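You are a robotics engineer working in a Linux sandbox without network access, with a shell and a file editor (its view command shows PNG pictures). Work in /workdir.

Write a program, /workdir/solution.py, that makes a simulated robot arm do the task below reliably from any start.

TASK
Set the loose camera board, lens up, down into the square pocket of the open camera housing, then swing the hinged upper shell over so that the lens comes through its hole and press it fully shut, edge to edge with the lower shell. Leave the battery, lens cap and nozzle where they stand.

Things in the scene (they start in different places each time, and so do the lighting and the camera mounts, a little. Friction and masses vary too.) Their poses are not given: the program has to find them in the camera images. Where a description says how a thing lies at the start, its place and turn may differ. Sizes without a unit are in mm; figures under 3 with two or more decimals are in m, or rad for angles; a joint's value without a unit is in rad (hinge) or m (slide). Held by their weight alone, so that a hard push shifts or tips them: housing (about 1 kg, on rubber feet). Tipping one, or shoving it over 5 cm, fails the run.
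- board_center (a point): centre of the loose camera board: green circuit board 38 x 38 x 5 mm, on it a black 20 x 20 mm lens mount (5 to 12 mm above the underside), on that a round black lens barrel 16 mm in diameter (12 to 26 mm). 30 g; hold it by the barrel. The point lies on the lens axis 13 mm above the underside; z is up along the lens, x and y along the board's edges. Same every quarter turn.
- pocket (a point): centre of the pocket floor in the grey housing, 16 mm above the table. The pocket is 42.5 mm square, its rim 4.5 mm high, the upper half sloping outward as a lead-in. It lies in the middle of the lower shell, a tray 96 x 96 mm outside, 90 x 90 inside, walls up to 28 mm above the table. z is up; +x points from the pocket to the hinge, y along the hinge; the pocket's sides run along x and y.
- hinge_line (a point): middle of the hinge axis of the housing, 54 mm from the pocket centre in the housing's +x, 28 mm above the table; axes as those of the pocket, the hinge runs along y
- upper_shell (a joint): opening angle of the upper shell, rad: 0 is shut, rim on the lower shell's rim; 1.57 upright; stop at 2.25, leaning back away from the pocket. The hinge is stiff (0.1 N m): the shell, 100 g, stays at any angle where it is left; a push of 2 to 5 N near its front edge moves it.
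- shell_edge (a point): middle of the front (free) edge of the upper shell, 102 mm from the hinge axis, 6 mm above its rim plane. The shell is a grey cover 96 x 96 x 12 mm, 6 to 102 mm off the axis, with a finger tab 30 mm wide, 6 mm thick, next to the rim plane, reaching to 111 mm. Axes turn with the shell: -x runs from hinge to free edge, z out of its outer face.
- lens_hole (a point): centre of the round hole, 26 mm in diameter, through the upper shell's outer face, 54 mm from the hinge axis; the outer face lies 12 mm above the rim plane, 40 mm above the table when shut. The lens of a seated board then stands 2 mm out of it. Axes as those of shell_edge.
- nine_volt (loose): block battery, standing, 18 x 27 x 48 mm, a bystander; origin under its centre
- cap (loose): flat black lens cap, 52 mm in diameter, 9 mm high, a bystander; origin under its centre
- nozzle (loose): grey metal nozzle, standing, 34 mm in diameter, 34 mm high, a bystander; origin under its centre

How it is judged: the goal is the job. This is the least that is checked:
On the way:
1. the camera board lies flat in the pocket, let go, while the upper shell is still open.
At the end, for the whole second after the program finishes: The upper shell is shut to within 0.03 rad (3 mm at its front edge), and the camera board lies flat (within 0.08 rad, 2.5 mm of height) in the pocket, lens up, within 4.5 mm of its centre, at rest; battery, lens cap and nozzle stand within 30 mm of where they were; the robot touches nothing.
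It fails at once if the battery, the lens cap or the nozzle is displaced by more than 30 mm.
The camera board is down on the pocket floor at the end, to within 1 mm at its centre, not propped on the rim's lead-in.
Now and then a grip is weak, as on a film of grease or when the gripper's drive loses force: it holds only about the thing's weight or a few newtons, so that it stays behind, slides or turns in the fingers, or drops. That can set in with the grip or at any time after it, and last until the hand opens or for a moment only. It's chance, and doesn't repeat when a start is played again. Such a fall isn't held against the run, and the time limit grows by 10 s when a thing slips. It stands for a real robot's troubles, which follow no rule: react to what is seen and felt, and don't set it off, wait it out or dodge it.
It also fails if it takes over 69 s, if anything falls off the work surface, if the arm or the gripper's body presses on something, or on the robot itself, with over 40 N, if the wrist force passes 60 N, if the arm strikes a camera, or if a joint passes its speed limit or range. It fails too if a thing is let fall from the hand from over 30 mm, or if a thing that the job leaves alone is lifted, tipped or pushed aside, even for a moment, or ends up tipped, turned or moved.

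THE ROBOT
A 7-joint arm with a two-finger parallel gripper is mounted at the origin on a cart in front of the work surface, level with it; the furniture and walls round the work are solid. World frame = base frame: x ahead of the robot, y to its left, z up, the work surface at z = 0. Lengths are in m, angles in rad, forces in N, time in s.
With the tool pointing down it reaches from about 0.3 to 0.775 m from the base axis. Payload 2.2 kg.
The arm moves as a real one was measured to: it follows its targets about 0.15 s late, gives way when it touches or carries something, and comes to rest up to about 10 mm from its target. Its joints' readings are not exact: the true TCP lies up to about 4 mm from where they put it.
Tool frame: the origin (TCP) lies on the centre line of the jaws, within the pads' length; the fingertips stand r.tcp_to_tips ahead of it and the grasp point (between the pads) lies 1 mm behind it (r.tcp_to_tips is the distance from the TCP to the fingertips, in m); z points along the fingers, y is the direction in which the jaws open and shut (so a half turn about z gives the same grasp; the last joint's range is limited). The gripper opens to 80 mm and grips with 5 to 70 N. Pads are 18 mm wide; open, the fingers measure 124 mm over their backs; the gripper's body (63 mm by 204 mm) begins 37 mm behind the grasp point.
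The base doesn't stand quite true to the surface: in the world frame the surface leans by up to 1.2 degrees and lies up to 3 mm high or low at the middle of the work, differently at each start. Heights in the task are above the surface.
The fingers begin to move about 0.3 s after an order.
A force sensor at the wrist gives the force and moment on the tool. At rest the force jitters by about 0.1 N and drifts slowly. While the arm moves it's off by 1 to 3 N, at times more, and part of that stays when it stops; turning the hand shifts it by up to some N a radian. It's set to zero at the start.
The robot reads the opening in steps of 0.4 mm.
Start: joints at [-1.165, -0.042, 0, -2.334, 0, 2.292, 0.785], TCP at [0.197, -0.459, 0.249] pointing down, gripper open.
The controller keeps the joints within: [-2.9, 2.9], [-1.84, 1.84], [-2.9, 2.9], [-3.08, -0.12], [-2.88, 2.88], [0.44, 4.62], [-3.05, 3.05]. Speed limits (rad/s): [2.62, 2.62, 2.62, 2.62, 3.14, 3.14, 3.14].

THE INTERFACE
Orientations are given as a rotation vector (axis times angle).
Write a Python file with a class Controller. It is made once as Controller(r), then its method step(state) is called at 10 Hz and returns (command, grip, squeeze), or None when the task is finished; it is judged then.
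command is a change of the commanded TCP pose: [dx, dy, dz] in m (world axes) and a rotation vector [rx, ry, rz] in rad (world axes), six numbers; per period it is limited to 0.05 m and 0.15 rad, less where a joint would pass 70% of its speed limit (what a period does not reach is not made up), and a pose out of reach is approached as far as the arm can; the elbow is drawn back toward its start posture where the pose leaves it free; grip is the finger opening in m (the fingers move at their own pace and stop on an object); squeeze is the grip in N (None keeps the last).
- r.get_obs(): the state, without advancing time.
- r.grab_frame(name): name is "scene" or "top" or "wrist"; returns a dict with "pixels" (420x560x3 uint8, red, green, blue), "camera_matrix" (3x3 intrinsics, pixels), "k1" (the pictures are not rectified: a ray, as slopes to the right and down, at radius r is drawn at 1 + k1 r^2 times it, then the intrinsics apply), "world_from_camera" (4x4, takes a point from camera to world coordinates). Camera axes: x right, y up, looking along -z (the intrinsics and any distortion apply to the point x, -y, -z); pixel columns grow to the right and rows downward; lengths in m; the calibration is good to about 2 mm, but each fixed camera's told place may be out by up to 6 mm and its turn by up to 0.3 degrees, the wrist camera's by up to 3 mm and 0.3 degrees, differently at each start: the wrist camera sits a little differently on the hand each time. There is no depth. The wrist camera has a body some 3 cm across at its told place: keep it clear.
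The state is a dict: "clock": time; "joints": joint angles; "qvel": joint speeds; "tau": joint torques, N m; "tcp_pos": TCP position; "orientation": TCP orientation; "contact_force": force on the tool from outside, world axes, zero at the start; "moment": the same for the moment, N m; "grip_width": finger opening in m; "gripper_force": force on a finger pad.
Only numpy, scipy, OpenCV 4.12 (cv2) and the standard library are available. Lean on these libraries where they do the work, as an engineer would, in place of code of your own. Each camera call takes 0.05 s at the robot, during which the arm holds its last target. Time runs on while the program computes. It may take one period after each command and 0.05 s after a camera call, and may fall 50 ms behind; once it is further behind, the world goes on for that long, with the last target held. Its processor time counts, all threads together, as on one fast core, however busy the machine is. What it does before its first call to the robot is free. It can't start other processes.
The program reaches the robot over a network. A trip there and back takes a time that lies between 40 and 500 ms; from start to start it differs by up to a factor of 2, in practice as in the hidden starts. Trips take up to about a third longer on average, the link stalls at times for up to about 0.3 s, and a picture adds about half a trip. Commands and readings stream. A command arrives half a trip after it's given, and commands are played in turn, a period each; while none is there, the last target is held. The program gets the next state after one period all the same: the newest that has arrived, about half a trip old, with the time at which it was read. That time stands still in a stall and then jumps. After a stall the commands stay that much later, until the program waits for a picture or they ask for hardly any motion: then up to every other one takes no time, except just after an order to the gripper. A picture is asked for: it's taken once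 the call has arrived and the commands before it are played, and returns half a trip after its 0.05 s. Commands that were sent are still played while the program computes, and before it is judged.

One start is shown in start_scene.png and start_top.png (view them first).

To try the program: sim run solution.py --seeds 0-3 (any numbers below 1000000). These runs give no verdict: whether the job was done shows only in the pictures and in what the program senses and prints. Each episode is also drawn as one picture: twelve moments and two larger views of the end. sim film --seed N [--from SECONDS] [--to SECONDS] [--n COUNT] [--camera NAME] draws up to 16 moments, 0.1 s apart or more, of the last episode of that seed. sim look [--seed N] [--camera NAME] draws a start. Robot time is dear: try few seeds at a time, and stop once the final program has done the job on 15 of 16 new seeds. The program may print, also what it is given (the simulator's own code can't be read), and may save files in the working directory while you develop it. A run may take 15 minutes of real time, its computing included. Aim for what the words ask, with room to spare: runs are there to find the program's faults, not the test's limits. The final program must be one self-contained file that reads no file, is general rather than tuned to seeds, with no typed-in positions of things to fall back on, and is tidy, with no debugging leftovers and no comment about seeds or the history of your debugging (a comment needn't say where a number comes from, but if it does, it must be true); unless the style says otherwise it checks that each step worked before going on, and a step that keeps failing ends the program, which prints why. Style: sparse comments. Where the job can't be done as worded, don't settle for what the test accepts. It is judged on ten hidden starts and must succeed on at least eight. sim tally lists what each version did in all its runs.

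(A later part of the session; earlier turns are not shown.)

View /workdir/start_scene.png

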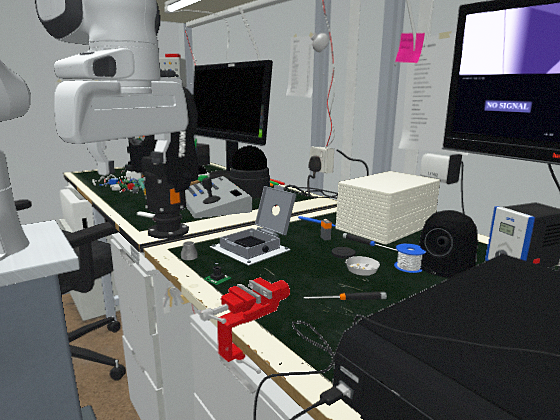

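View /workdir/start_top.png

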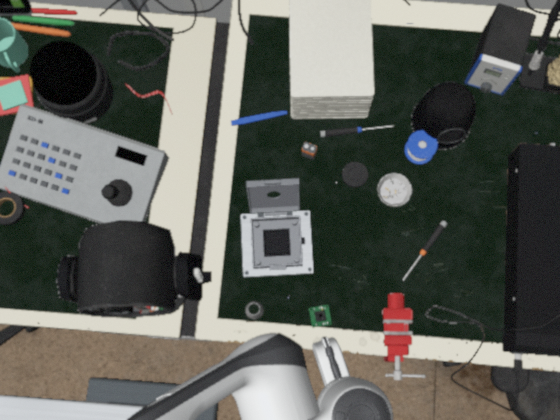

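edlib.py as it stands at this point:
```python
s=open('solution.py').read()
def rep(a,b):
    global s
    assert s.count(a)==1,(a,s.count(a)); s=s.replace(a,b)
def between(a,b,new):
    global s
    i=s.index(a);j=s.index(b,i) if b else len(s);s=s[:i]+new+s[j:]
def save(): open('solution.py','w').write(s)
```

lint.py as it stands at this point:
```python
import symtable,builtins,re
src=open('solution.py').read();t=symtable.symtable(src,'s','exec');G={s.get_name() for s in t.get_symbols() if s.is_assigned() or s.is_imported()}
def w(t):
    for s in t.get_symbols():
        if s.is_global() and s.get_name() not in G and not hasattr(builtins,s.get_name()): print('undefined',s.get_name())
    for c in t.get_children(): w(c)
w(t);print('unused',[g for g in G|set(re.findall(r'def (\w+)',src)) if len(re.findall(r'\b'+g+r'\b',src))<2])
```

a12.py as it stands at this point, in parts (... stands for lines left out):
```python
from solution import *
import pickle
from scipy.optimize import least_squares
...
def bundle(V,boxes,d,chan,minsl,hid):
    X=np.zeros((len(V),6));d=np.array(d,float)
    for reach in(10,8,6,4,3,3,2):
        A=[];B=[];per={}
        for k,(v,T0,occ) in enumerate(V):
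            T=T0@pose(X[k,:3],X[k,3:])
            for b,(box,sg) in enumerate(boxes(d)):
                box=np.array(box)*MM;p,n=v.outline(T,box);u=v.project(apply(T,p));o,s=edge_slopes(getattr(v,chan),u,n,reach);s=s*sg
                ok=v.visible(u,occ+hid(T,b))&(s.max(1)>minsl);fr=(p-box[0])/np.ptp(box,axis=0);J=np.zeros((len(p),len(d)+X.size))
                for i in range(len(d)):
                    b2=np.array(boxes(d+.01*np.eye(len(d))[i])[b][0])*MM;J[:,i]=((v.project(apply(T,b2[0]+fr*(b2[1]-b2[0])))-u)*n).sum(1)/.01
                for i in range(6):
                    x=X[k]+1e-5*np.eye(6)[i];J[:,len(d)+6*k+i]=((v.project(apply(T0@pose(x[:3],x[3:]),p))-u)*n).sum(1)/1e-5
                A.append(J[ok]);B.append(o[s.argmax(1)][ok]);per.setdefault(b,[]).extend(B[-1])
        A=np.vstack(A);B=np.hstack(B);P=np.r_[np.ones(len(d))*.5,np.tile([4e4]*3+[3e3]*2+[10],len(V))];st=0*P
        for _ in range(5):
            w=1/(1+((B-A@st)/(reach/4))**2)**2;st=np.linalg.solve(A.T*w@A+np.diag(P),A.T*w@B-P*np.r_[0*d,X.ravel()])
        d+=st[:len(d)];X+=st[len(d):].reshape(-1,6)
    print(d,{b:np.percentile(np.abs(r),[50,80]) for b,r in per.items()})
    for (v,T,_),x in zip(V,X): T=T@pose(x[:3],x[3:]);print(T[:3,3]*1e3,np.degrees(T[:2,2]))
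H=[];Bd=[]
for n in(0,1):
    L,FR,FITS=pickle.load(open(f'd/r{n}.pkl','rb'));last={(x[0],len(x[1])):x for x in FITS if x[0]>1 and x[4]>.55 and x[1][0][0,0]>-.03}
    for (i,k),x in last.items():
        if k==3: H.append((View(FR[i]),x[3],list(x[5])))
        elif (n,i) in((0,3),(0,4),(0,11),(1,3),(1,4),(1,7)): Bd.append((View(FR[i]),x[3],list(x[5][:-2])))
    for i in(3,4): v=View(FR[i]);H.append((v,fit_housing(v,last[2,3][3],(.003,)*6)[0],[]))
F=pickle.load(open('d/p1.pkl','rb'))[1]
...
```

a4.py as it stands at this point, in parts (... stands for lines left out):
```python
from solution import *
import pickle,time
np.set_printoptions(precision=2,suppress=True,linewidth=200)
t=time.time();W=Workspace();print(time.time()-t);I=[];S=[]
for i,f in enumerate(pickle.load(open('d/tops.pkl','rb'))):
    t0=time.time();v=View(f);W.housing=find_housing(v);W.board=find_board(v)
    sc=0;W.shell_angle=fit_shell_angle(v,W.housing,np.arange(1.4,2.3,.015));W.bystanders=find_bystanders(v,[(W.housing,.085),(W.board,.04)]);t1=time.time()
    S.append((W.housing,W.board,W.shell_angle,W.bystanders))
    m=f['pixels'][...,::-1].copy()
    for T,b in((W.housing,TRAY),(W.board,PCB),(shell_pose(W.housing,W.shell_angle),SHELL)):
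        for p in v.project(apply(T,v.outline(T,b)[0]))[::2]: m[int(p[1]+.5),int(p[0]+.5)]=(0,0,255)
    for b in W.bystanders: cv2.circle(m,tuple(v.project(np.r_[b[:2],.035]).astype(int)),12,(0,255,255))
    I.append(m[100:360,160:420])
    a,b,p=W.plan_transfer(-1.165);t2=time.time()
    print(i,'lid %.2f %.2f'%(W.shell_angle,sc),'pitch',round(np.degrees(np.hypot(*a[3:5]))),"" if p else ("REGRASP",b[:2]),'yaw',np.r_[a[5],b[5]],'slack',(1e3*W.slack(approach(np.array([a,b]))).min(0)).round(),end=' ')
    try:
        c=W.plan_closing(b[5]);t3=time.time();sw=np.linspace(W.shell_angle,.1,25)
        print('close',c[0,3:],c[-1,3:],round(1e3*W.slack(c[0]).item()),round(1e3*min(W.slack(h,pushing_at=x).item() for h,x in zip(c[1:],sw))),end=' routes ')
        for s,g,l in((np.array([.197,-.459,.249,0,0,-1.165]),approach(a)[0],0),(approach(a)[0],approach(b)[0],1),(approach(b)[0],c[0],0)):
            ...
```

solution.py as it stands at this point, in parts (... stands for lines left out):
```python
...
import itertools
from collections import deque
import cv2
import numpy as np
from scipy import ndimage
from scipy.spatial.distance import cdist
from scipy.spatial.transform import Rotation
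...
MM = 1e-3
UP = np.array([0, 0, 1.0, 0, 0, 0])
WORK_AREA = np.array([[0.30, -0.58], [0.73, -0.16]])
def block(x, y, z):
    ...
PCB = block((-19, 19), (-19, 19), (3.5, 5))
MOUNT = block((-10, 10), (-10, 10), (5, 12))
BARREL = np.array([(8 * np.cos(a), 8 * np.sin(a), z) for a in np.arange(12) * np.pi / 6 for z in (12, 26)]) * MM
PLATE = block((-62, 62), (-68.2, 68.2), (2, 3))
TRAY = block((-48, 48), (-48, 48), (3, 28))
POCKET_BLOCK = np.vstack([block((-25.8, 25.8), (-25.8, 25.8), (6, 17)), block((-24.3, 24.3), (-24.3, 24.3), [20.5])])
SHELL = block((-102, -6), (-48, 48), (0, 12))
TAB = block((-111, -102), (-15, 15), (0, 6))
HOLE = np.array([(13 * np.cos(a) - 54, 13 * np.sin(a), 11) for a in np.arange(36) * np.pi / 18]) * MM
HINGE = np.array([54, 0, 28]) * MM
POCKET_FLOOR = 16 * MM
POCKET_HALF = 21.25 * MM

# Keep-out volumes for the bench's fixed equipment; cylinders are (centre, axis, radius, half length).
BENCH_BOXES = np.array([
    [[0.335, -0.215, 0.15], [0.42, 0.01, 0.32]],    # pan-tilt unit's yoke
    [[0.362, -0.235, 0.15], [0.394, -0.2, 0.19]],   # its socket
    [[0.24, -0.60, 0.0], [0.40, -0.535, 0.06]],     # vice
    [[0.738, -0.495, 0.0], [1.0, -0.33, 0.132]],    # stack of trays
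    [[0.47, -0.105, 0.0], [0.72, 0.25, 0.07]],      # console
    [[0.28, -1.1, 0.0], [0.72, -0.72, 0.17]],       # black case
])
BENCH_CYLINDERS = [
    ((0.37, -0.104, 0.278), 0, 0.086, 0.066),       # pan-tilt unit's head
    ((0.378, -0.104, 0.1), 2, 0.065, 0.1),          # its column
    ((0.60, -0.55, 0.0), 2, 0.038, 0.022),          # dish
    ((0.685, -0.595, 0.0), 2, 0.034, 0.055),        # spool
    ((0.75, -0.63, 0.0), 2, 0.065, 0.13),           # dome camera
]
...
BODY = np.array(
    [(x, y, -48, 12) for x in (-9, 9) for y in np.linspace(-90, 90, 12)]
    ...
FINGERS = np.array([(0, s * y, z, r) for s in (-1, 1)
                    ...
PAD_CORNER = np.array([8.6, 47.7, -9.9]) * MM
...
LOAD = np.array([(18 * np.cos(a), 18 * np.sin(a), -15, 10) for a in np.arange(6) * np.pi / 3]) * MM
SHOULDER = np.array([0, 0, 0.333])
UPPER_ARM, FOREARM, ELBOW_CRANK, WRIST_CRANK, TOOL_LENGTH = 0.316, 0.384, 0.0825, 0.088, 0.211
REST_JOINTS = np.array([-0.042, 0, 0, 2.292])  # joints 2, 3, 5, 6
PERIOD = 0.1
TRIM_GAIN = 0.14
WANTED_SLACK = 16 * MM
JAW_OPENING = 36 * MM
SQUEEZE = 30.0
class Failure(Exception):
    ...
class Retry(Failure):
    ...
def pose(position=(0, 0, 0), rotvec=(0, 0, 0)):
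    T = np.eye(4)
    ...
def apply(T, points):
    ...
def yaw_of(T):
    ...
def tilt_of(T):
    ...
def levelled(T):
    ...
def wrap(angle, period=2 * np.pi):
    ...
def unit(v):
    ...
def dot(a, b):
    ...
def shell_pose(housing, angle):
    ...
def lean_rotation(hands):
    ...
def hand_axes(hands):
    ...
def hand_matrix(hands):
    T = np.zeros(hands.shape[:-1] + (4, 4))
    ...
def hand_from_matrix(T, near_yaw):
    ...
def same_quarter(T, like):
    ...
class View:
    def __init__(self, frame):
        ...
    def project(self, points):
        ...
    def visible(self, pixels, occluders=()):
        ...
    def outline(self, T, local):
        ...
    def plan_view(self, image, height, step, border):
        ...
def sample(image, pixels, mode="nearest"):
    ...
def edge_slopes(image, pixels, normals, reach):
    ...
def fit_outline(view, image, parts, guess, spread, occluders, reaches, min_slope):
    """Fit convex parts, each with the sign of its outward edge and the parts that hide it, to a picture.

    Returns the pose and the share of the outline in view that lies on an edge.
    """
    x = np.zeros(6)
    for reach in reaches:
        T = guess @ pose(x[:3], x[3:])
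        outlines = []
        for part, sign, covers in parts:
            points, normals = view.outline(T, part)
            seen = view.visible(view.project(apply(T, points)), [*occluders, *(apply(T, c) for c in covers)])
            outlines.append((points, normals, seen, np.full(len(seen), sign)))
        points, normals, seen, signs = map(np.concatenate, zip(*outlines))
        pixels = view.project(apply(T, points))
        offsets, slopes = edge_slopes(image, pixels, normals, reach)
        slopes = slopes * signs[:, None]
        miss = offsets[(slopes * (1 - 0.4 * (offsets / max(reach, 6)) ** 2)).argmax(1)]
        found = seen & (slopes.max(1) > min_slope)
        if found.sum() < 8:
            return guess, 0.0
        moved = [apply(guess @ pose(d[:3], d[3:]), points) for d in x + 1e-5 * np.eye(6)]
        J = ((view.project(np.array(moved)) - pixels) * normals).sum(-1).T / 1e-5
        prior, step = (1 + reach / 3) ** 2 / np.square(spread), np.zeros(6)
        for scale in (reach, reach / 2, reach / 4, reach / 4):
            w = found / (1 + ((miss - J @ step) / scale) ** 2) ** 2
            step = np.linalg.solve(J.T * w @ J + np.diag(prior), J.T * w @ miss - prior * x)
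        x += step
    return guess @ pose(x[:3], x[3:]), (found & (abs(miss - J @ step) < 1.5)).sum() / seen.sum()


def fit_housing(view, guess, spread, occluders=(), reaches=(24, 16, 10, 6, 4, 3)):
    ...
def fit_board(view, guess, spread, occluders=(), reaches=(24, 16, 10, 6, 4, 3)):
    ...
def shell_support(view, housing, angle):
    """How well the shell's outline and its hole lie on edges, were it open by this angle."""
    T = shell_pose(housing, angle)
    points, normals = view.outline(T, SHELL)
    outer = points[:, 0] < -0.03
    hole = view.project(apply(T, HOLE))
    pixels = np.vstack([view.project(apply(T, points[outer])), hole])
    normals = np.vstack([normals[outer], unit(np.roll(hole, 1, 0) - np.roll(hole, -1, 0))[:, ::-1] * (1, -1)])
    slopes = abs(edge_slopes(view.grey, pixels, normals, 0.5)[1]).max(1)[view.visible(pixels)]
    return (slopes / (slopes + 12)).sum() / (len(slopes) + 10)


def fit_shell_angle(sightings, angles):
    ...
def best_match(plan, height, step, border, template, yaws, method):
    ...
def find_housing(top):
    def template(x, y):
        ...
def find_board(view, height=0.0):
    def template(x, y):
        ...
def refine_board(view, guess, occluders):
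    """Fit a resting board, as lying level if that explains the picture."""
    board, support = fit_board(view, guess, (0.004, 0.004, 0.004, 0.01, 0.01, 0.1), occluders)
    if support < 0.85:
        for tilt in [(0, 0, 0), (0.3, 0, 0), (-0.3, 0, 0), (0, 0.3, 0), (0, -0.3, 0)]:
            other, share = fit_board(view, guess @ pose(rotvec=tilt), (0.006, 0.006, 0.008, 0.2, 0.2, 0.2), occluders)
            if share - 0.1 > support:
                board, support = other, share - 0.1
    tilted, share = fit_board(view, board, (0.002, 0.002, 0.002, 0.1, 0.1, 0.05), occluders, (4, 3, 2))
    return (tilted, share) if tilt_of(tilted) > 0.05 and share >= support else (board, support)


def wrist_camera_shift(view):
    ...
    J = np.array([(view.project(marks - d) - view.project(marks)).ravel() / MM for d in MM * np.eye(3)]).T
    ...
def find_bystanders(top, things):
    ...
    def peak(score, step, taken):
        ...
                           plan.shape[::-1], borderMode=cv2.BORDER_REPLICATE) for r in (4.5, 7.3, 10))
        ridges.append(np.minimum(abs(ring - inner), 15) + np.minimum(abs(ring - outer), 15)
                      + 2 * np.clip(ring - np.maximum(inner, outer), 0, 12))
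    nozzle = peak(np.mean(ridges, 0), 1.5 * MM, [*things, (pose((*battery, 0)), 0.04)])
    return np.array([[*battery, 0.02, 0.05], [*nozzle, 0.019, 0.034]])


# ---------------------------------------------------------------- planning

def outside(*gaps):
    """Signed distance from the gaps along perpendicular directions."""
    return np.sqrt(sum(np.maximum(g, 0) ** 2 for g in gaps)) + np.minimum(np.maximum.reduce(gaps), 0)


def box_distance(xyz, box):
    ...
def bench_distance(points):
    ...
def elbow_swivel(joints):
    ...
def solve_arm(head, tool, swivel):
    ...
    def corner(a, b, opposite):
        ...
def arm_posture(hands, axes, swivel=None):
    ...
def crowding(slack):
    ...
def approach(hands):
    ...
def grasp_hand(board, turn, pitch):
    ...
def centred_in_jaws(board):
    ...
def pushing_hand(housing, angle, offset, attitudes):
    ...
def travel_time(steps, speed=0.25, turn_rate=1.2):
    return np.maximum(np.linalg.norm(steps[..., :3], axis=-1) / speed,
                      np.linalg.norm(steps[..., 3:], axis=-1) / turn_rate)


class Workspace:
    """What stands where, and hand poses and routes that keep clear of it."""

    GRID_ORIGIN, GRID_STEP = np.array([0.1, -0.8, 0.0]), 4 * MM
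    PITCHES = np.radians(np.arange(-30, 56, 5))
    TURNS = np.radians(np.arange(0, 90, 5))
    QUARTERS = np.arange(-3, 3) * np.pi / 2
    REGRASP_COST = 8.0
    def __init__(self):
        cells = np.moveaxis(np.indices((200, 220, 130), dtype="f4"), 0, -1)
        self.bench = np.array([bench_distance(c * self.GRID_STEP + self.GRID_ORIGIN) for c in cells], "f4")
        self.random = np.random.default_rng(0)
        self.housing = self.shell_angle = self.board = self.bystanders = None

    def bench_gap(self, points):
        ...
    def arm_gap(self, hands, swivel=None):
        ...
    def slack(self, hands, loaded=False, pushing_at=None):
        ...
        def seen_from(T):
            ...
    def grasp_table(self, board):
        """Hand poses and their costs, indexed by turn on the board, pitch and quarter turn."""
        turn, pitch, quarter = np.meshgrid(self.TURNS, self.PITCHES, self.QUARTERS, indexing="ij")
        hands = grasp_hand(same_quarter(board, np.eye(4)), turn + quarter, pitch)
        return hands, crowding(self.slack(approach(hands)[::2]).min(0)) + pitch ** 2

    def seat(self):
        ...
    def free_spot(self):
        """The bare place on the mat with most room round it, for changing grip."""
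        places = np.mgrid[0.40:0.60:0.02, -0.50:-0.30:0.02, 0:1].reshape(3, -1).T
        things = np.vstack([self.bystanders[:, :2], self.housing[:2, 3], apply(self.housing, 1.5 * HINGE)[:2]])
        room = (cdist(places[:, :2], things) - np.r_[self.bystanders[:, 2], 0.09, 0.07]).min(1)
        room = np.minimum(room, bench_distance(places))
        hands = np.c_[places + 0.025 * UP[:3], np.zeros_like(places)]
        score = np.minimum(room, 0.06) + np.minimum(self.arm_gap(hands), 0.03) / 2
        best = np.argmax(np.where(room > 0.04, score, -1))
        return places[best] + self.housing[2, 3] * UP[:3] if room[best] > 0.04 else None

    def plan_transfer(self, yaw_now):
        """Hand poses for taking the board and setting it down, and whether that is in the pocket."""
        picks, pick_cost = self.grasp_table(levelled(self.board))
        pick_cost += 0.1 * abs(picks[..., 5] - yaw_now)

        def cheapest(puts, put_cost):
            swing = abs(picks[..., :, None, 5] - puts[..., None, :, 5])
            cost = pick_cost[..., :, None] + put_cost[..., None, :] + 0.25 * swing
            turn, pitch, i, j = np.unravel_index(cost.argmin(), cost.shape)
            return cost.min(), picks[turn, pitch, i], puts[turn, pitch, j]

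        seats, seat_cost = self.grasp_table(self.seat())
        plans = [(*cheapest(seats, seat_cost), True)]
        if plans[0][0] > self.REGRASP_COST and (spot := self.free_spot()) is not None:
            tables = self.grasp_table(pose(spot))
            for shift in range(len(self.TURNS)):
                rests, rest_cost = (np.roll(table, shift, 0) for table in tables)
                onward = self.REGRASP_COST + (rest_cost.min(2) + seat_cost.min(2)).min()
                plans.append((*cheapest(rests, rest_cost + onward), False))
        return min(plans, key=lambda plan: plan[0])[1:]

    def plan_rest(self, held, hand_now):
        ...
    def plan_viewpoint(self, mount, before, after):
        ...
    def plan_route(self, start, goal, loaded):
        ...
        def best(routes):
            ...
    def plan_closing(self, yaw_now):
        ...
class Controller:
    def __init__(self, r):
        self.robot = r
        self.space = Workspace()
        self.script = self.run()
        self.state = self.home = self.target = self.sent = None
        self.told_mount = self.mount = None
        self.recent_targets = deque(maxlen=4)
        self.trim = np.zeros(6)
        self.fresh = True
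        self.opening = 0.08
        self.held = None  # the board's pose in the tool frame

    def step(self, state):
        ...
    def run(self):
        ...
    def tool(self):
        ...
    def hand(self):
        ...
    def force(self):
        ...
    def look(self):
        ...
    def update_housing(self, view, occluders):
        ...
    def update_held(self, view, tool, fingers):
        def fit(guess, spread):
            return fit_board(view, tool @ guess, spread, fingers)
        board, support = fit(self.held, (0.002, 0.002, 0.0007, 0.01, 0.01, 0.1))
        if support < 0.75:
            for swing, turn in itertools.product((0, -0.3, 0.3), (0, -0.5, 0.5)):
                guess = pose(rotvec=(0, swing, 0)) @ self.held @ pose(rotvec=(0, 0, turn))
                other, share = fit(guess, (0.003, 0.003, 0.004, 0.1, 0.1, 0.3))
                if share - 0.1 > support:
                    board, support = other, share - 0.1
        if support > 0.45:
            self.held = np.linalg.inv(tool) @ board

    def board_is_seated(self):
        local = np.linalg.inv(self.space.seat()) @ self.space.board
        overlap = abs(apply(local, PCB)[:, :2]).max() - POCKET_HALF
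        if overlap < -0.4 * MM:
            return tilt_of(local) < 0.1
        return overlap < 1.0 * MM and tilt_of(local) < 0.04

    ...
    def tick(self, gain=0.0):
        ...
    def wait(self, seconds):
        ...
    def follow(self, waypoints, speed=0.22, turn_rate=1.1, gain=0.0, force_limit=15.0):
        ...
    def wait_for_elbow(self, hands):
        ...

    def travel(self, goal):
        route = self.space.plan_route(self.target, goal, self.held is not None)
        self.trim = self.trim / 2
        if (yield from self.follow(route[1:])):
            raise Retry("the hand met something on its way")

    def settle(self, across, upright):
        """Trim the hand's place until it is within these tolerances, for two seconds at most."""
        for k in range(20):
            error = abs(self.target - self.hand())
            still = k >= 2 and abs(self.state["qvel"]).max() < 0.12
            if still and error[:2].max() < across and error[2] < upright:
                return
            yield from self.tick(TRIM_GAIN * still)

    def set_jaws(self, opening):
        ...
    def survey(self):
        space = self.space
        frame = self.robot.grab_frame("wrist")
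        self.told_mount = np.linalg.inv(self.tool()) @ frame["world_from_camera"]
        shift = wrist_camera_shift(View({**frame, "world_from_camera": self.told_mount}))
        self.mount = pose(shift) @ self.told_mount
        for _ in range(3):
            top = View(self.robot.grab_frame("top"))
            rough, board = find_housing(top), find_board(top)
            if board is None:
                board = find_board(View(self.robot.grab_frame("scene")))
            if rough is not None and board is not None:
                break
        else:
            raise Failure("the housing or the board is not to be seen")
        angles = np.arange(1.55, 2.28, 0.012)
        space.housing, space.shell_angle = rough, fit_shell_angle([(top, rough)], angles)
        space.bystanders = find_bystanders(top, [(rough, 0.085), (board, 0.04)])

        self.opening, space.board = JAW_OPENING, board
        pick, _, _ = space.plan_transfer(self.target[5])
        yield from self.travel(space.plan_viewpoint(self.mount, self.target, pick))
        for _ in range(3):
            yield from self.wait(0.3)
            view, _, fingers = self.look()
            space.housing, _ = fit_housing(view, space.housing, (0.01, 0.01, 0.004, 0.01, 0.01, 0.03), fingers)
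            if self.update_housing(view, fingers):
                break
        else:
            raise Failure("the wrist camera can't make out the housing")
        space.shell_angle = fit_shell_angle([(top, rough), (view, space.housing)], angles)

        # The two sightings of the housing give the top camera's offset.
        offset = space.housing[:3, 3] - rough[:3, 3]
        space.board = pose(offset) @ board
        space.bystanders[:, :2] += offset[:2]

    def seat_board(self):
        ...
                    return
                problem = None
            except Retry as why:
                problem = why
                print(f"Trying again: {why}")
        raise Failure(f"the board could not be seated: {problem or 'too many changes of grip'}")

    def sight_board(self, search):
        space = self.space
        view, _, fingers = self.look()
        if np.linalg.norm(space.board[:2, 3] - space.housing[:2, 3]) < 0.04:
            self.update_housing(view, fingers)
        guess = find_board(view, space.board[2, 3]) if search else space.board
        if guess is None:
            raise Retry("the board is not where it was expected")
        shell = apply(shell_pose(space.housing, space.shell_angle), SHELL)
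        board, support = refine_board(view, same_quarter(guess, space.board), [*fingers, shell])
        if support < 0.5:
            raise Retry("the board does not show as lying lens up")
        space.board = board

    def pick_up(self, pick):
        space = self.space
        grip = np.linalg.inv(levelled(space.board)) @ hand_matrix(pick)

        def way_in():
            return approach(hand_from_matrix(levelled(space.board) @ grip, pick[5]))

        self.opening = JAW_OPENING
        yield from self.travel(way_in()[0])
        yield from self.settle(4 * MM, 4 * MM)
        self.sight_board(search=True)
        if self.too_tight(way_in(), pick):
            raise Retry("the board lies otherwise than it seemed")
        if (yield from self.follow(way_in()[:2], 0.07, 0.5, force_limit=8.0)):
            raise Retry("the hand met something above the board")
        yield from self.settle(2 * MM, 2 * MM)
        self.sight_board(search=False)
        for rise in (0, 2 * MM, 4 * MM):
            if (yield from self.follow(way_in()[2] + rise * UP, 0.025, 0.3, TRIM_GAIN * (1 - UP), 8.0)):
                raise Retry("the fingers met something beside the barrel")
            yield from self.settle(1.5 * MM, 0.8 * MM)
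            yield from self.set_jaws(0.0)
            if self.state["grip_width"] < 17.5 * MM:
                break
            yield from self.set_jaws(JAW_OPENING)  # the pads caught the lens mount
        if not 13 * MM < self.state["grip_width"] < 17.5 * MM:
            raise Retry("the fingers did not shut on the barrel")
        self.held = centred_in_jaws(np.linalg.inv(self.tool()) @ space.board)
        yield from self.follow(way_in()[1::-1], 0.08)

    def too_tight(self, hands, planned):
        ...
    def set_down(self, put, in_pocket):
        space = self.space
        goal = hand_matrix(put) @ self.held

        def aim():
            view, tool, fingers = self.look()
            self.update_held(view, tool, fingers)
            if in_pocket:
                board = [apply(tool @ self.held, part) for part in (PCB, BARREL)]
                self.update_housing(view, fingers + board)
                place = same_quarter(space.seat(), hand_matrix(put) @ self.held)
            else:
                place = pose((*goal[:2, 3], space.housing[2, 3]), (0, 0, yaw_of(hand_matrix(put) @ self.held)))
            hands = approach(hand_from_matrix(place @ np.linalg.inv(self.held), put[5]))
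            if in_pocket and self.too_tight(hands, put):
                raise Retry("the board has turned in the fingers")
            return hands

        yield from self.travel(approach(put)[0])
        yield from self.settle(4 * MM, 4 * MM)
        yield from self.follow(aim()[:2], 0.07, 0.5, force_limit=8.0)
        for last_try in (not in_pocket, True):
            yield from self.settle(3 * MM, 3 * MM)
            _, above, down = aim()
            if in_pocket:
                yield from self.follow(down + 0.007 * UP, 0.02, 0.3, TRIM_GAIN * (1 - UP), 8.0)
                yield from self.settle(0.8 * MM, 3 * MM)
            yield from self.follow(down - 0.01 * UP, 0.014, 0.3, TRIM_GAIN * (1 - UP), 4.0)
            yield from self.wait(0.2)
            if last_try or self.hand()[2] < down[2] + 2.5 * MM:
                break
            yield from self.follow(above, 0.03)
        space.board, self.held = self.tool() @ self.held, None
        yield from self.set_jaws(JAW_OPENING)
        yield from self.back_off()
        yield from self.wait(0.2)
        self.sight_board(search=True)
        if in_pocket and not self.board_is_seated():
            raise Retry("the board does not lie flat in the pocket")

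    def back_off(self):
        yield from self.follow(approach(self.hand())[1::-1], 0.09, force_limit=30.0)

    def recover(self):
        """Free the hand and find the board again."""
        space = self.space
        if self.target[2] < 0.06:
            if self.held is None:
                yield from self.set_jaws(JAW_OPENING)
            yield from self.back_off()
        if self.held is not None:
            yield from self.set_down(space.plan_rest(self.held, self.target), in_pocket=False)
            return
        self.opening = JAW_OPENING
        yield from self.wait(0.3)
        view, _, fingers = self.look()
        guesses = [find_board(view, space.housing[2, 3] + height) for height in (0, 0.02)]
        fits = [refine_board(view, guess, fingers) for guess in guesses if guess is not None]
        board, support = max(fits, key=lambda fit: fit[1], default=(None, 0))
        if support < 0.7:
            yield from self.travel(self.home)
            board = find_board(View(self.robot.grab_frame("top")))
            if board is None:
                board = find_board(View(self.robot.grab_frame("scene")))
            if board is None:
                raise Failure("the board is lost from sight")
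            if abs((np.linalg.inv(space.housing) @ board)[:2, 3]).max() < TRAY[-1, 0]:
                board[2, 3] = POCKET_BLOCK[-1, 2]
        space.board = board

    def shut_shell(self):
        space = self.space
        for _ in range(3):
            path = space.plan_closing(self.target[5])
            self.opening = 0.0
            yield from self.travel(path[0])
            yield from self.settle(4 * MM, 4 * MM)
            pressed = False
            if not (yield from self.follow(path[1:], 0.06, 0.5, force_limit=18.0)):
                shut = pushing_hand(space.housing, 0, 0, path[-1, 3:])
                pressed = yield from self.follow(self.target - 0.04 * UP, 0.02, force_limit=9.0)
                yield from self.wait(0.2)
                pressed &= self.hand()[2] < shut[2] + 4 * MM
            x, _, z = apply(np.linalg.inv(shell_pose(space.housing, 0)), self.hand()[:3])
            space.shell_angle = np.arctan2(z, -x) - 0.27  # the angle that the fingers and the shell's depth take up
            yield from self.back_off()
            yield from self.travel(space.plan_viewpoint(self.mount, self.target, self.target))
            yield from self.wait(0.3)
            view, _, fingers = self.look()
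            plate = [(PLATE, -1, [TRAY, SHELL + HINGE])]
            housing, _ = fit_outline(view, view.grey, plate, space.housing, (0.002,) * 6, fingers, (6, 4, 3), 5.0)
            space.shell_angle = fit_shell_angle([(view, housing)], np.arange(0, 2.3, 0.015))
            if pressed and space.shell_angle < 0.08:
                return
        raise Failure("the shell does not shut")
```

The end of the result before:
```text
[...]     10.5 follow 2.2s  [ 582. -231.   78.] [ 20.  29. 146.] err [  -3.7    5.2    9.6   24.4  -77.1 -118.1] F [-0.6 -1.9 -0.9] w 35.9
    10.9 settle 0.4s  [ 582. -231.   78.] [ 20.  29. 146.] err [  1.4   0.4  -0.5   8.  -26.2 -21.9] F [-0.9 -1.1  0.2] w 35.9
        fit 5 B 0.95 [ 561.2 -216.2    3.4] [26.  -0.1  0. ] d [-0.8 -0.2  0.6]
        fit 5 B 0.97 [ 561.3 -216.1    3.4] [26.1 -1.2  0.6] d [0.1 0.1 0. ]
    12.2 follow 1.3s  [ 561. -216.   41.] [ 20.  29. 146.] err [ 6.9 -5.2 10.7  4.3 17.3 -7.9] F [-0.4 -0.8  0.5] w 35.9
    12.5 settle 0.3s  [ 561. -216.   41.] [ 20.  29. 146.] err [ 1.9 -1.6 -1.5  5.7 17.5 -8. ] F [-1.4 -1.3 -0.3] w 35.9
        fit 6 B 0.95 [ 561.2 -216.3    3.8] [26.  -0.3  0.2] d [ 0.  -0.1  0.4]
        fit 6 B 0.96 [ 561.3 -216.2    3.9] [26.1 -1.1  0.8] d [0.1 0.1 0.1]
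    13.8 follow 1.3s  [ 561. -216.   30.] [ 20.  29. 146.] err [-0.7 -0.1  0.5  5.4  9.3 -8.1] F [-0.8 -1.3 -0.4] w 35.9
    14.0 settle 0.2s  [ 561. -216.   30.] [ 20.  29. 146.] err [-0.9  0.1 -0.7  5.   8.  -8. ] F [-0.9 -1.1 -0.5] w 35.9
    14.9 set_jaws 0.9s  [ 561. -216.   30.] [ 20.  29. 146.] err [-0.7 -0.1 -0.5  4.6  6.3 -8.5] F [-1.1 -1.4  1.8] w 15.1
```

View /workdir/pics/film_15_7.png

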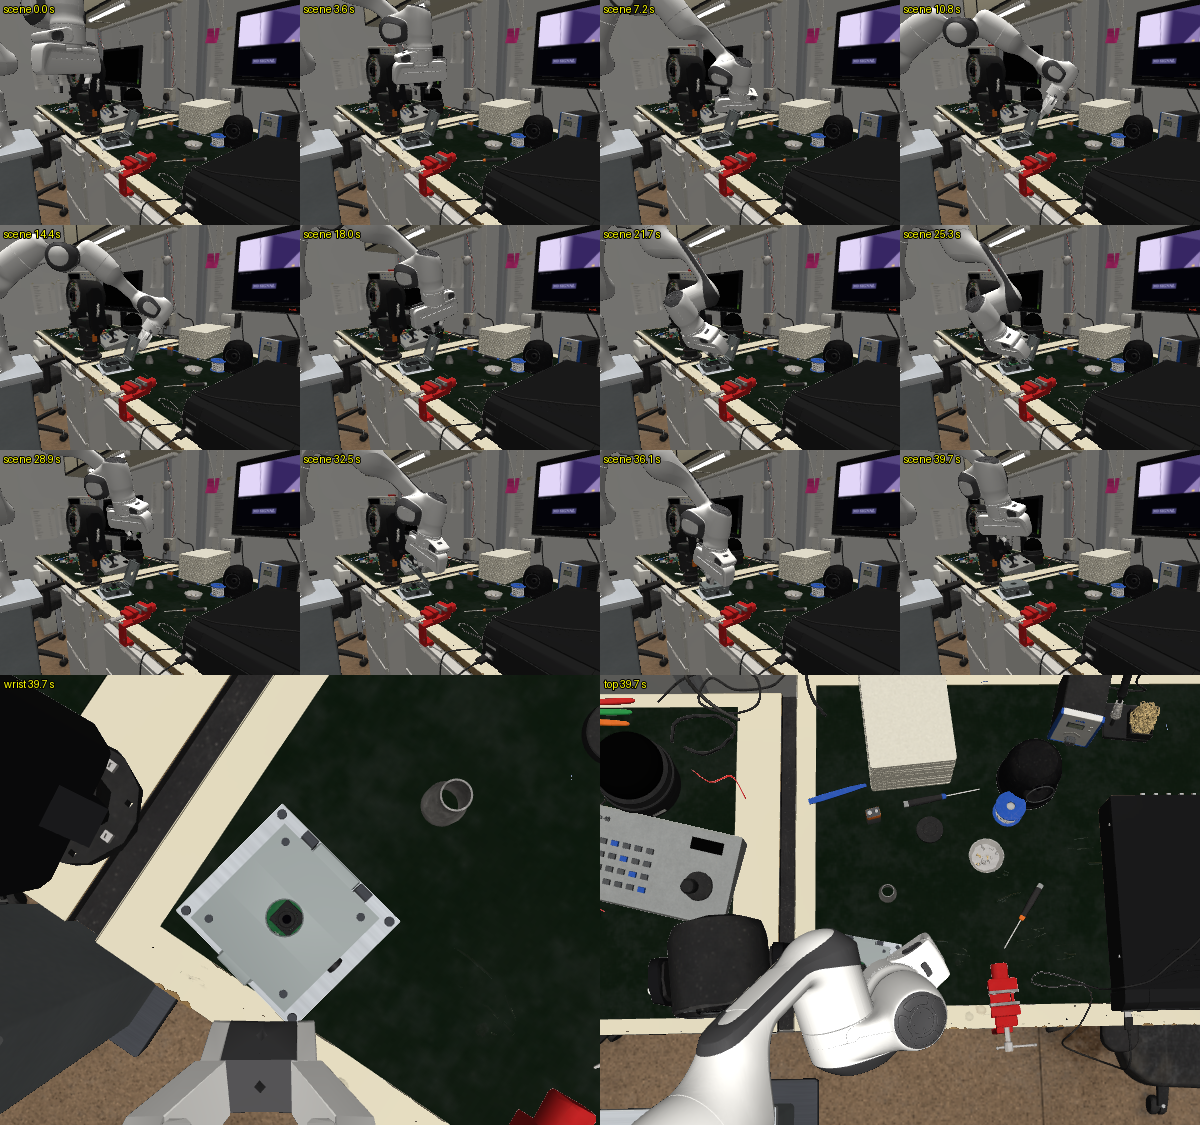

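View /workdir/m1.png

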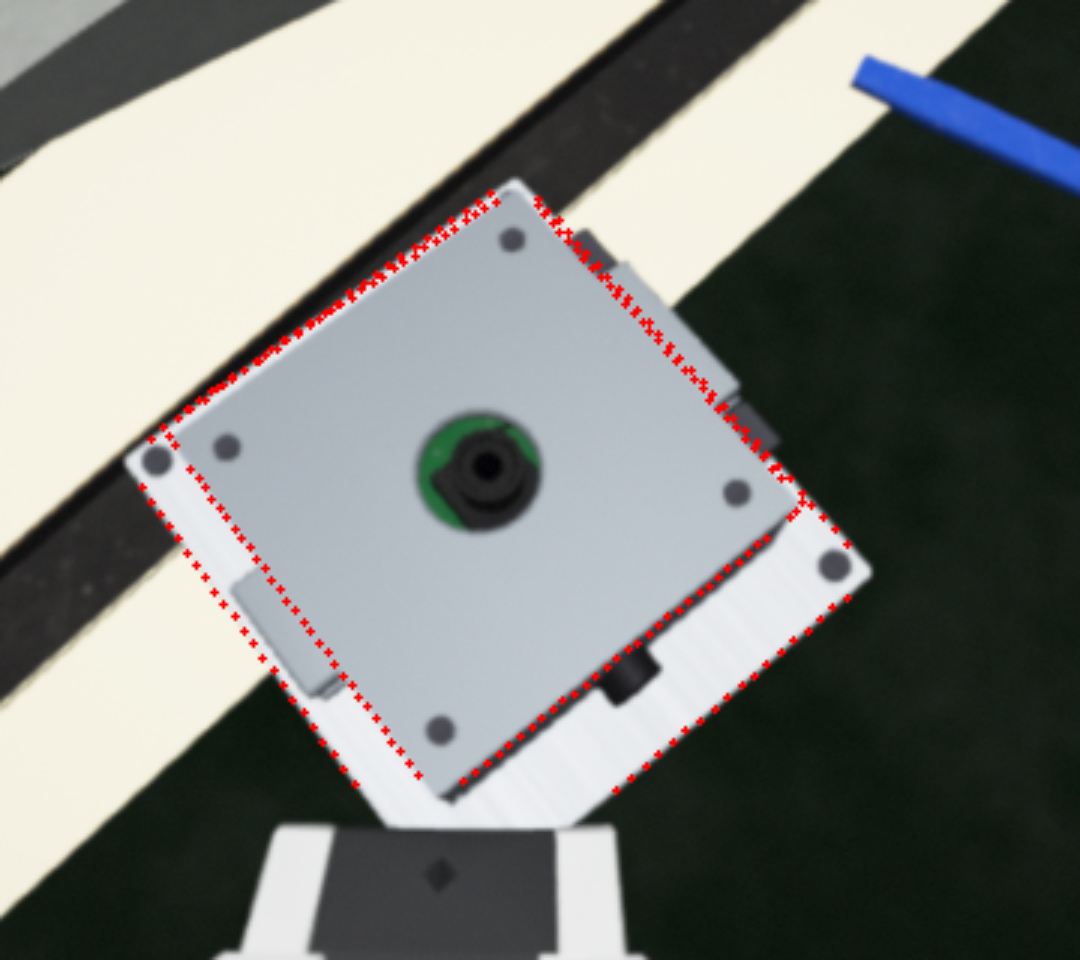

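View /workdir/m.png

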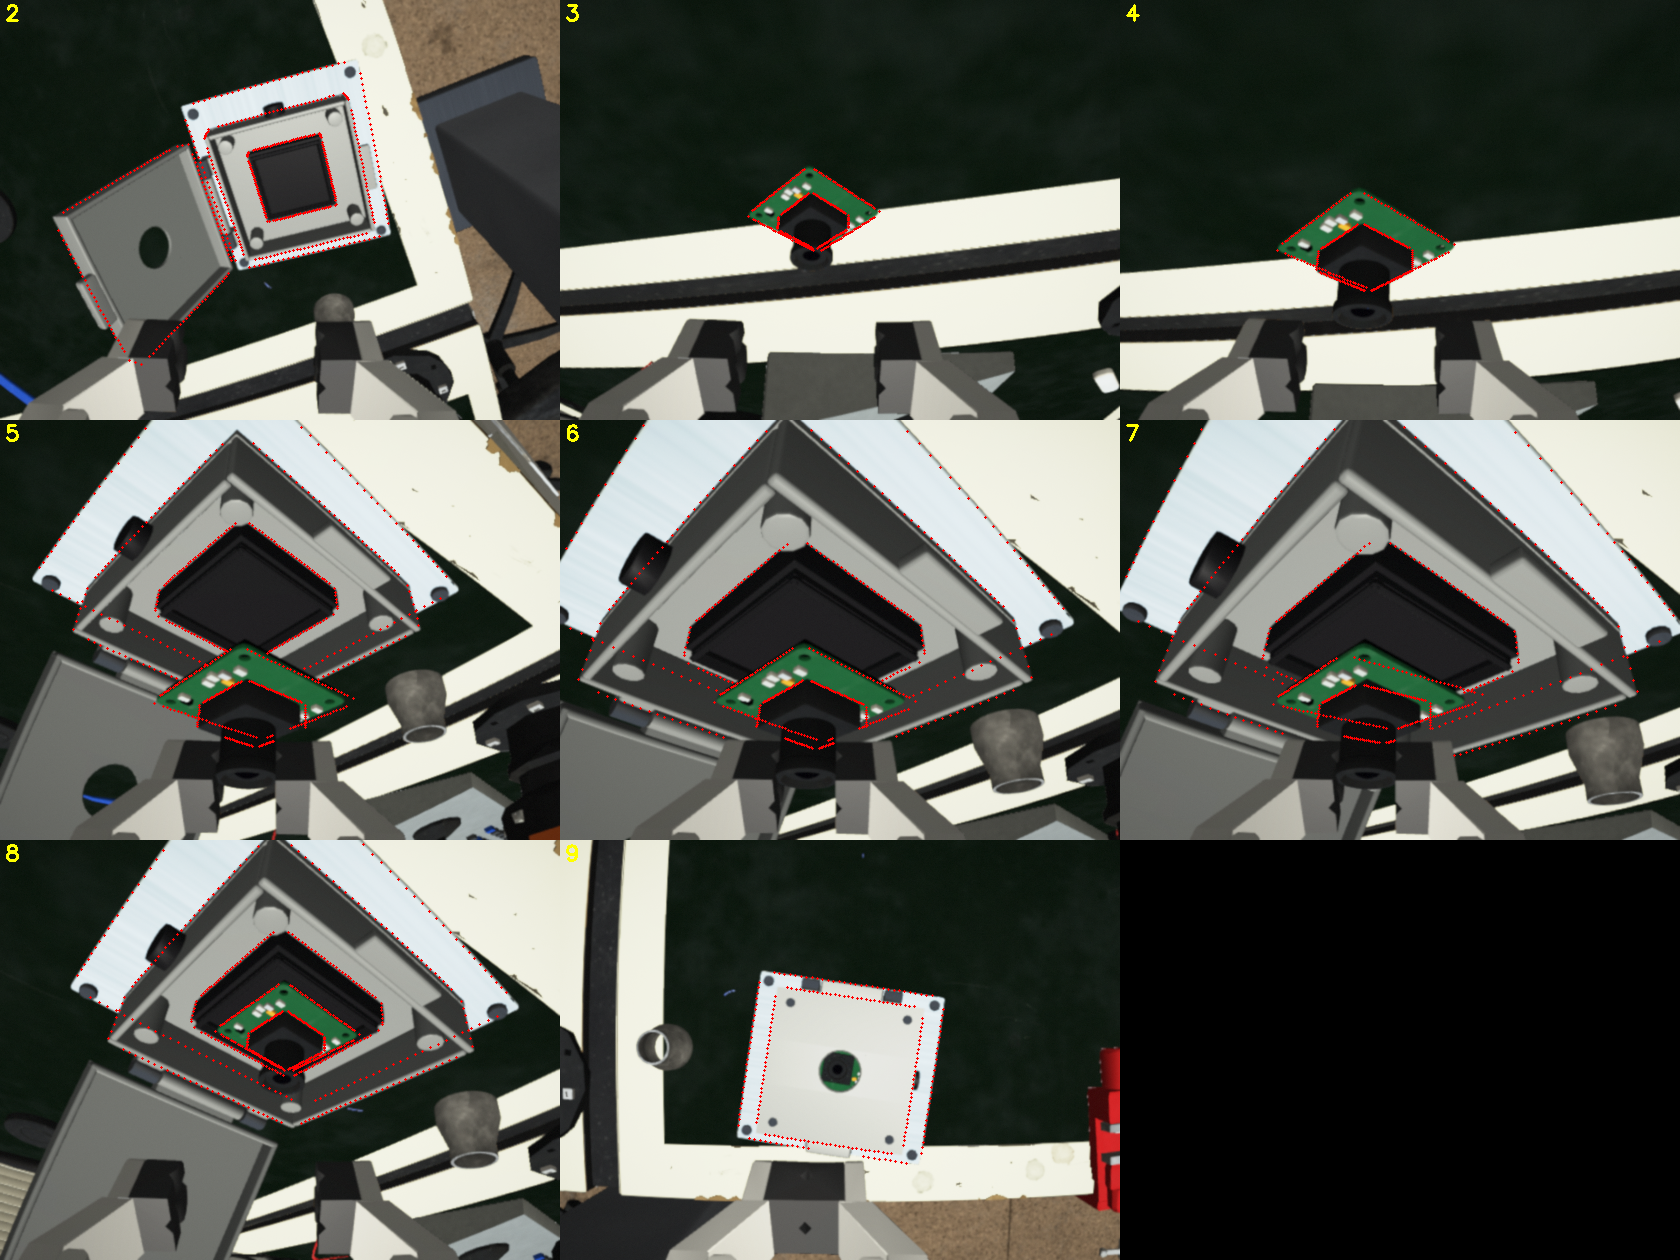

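```bash
cd /workdir; cat > ed6.py <<'E'
from edlib import *
rep("(3.5, 5))","(4.2, 5))")
rep("    return guess @ pose(x[:3], x[3:]), (found & (abs(miss - J @ step) < 1.5)).sum() / seen.sum()",
"""    tolerance = np.maximum(1.5, 0.6 * MM * np.linalg.norm(J[:, :3], axis=1))
    return guess @ pose(x[:3], x[3:]), (found & (abs(miss - J @ step) < tolerance)).sum() / seen.sum()""")
rep("""0.3))
                if share - 0.1 > support:
                    board, support = other, share - 0.1
""","""0.3))
                if share - 0.2 > support:
                    board, support = other, share - 0.2
""")
rep("points, normals = view.outline(T, SHELL)","points, normals = view.outline(T, SHELL if angle > 0.8 else SHELL_FACE)")
rep("TAB = block","SHELL_FACE = SHELL[1::2]\nTAB = block")
rep(".min(0)) + pitch ** 2",".min(0)) + pitch ** 2 * np.where(pitch < 0, 3, 1)")
rep("REGRASP_COST = 8.0","REGRASP_COST = 5.0")
rep("# ---------------------------------------------------------------- planning",'''def find_bare_places(top):
    """Places where the mat looks plain for a board's length around."""
    plan = ndimage.gaussian_filter(top.plan_view(top.grey - 2 * top.green, 0, 4 * MM, 0), 1.5)
    bare = ndimage.maximum_filter(plan, 19) - ndimage.minimum_filter(plan, 19) < 22
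    places = WORK_AREA[0] + np.argwhere(bare[::4, ::4]) * 16 * MM
    return np.c_[places, np.zeros(len(places))]


# ---------------------------------------------------------------- planning''')
between("        places = np.mgrid[0.40","    def plan_transfer",'''        places = self.bare_places + self.housing[2, 3] * UP[:3]
        if not len(places):
            return None
        grips = grasp_hand(np.eye(4), *np.mgrid[-2:2.1:0.5, 0:1:0.45].reshape(2, -1))
        slack = self.slack(np.c_[places, np.zeros_like(places)][:, None] + grips)
        return places[slack.clip(0, WANTED_SLACK).mean(1).argmax()]

''')
rep("self.board = self.bystanders = None","self.board = self.bystanders = self.bare_places = None")
rep("""(board, 0.04)])
""","""(board, 0.04)])
        space.bare_places = find_bare_places(top)
""")
rep("""        offset = space.housing[:3, 3] - rough[:3, 3]
        space.board = pose(offset) @ board
        space.bystanders[:, :2] += offset[:2]
""","""        self.top_offset = space.housing[:3, 3] - rough[:3, 3]
        space.board = pose(self.top_offset) @ board
        space.bystanders[:, :2] += self.top_offset[:2]
""")
rep("self.told_mount = self.mount = None","self.told_mount = self.mount = self.top_offset = None")
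rep("""        if overlap < -0.4 * MM:
            return tilt_of(local) < 0.1
        return overlap < 1.0 * MM and tilt_of(local) < 0.04
""","""        tilt_limit = 0.1 if overlap < -0.4 * MM else 0.04  # clear of the rim, nothing can prop it
        return overlap < 1.0 * MM and tilt_of(local) < tilt_limit and abs(local[2, 3]) < 3.5 * MM
""")
between("    def recover",None,'''    def recover(self):
        """Free the hand and find the board again."""
        space = self.space
        if self.held is None:
            yield from self.set_jaws(JAW_OPENING)
        if self.target[2] < 0.06:
            yield from self.back_off()
            yield from self.wait(0.2)
        if self.held is not None:
            yield from self.set_down(space.plan_rest(self.held, self.target), in_pocket=False)
            return
        if self.spot_board():
            return
        yield from self.view_housing(self.home)
        if self.spot_board():
            return
        yield from self.travel(self.home)
        board = self.find_board_from_afar(View(self.robot.grab_frame("top")))
        if board is None:
            raise Failure("the board is lost from sight")
        space.board = pose(self.top_offset) @ board
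        if self.over_tray(space.board):
            space.board[2, 3] += POCKET_BLOCK[-1, 2]

    def shut_shell(self):
        space = self.space
        for _ in range(3):
            pressed = yield from self.swing_shell()
            yield from self.back_off()
            yield from self.view_housing(self.target)
            view, _, fingers = self.look()
            plate = [(PLATE, -1, [TRAY, SHELL + HINGE])]
            housing, _ = fit_outline(view, view.grey, plate, space.housing, (0.002,) * 6, fingers, (6, 4, 3), 5.0)
            space.shell_angle = fit_shell_angle([(view, housing)], np.arange(0, 2.28, 0.015))
            if pressed and space.shell_angle < 0.07:
                return
            print("Trying again: the shell is not shut")
        raise Failure("the shell does not shut")

    def swing_shell(self):
        """Push the shell over; returns whether it came to a firm stop at the height of the lower rim."""
        space = self.space
        path = space.plan_closing(self.target[5])
        self.opening = 0.0
        try:
            yield from self.travel(path[0])
        except Retry:
            return False
        yield from self.settle(4 * MM, 4 * MM)
        stopped = yield from self.follow(path[1:], 0.06, 0.5, force_limit=18.0)
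        if not stopped:
            stopped = yield from self.follow(self.target - 0.04 * UP, 0.02, force_limit=9.0)
        yield from self.wait(0.2)
        x, _, z = apply(np.linalg.inv(shell_pose(space.housing, 0)), self.hand()[:3])
        shut = pushing_hand(space.housing, 0, 0, self.target[3:])
        x0, _, z0 = apply(np.linalg.inv(shell_pose(space.housing, 0)), shut[:3])
        space.shell_angle = np.arctan2(z, -x) - np.arctan2(z0, -x0)
        return stopped and z < z0 + 3 * MM
''')
rep("    def board_is_seated",'''    def over_tray(self, board):
        return abs((np.linalg.inv(self.space.housing) @ board)[:2, 3]).max() < TRAY[-1, 0]

    def find_board_from_afar(self, top):
        board = find_board(top)
        return board if board is not None else find_board(View(self.robot.grab_frame("scene")))

    def sight_board(self, search_heights=(), min_support=0.5):
        """Update the board's pose from a wrist picture; returns whether it showed, lens up."""
        space = self.space
        view, _, fingers = self.look()
        guesses = [find_board(view, height) for height in search_heights] or [space.board]
        occluders = [*fingers, apply(shell_pose(space.housing, space.shell_angle), SHELL)]
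        fits = [refine_board(view, same_quarter(guess, space.board), occluders)
                for guess in guesses if guess is not None]
        board, support = max(fits, key=lambda fit: fit[1], default=(None, 0))
        if support < min_support:
            return False
        if self.over_tray(board):
            self.update_housing(view, [*fingers, apply(board, PCB)])
        space.board = board
        return True

    def spot_board(self):
        table = self.space.housing[2, 3]
        return self.sight_board((table + POCKET_FLOOR, table), 0.7)

    def board_is_seated''')
between("    def sight_board(self, search):","    def pick_up","")
rep("""        self.sight_board(search=True)
        if self.too_tight""","""        if not self.sight_board([space.board[2, 3]]):
            raise Retry("the board does not show, lens up, where it was expected")
        if self.too_tight""")
rep("self.sight_board(search=False)","self.sight_board()")
rep("""        self.sight_board(search=True)
        if in_pocket and not""","""        if not self.sight_board([space.housing[2, 3] + in_pocket * POCKET_FLOOR]):
            raise Retry("the board does not show where it was set down")
        if in_pocket and not""")
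rep("""            rough, board = find_housing(top), find_board(top)
            if board is None:
                board = find_board(View(self.robot.grab_frame("scene")))
""","""            rough, board = find_housing(top), self.find_board_from_afar(top)
""")
rep("""        yield from self.travel(space.plan_viewpoint(self.mount, self.target, pick))
        for _ in range(3):
            yield from self.wait(0.3)
""","""        yield from self.view_housing(pick)
        for _ in range(3):
""")
rep("    def settle(",'''    def view_housing(self, next_stop):
        yield from self.travel(self.space.plan_viewpoint(self.mount, self.target, next_stop))
        yield from self.wait(0.3)

    def back_off(self):
        yield from self.follow(approach(self.hand())[1::-1], 0.09, force_limit=30.0)

    def settle(''')
rep('''    def back_off(self):
        yield from self.follow(approach(self.hand())[1::-1], 0.09, force_limit=30.0)

    def recover''',"    def recover")
save()
E
python3 ed6.py; python3 lint.py; sed -i 's/;t1=time.time()/;W.bare_places=find_bare_places(v);t1=time.time()/; s/    I.append(m\[100/    [cv2.circle(m,tuple(v.project(p).astype(int)),0,(255,255,0)) for p in W.bare_places];cv2.circle(m,tuple(v.project(W.free_spot()).astype(int)),10,(255,0,255))\n&/' a4.py; OMP_NUM_THREADS=1 python3 a4.py | sed 's/close \[[^]]*\] \[[^]]*\]/close/' | grep -E "REGR|slack \[ ?-?[0-4]\.|slack \[[0-9 ]*\. +-?[0-4]\.|no "
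python3 -c "
from solution import *
import pickle
for n in (1,5,6,7,8):
  L,FR,F=pickle.load(open(f'd/r{n}.pkl','rb'));x=F[-1];print(n,fit_shell_angle([(View(FR[x[0]]),x[2])],np.arange(0,2.28,.015)),end=' ')
  seen=set()
  for x in F:
    if len(x[1])==2 and x[0] not in seen: seen.add(x[0]);T,q=fit_board(View(FR[x[0]]),x[3],(.003,.003,.003,.01,.01,.1),x[5]);print('%.2f/%.1f'%(q,1e3*(T-x[3])[2,3]),end=' ')
  print()
"
```

View /workdir/m0.png

```text
unused ['Controller']
1 0.03 
5 0.0 0.98/0.0 0.99/0.0 0.99/1.3 0.99/1.2 0.99/0.1 
6 0.075 0.95/0.0 0.98/-0.0 1.00/-0.1 1.00/-0.1 0.98/0.0 
7 0.0 0.99/0.1 1.00/0.0 0.96/0.0 1.00/0.0 1.00/0.7 1.00/0.5 0.99/-0.0 
8 0.0 0.80/0.8 0.80/0.7 0.67/1.0 0.66/1.2 0.79/0.9 0.65/-0.6 
Traceback (most recent call last):
  File "/workdir/a4.py", line 7, in <module>
    sc=0;W.shell_angle=fit_shell_angle(v,W.housing,np.arange(1.4,2.3,.015));W.bystanders=find_bystanders(v,[(W.housing,.085),(W.board,.04)]);W.bare_places=find_bare_places(v);t1=time.time()
                       ~~~~~~~~~~~~~~~^^^^^^^^^^^^^^^^^^^^^^^^^^^^^^^^^^^^^
TypeError: fit_shell_angle() takes 2 positional arguments but 3 were given
```

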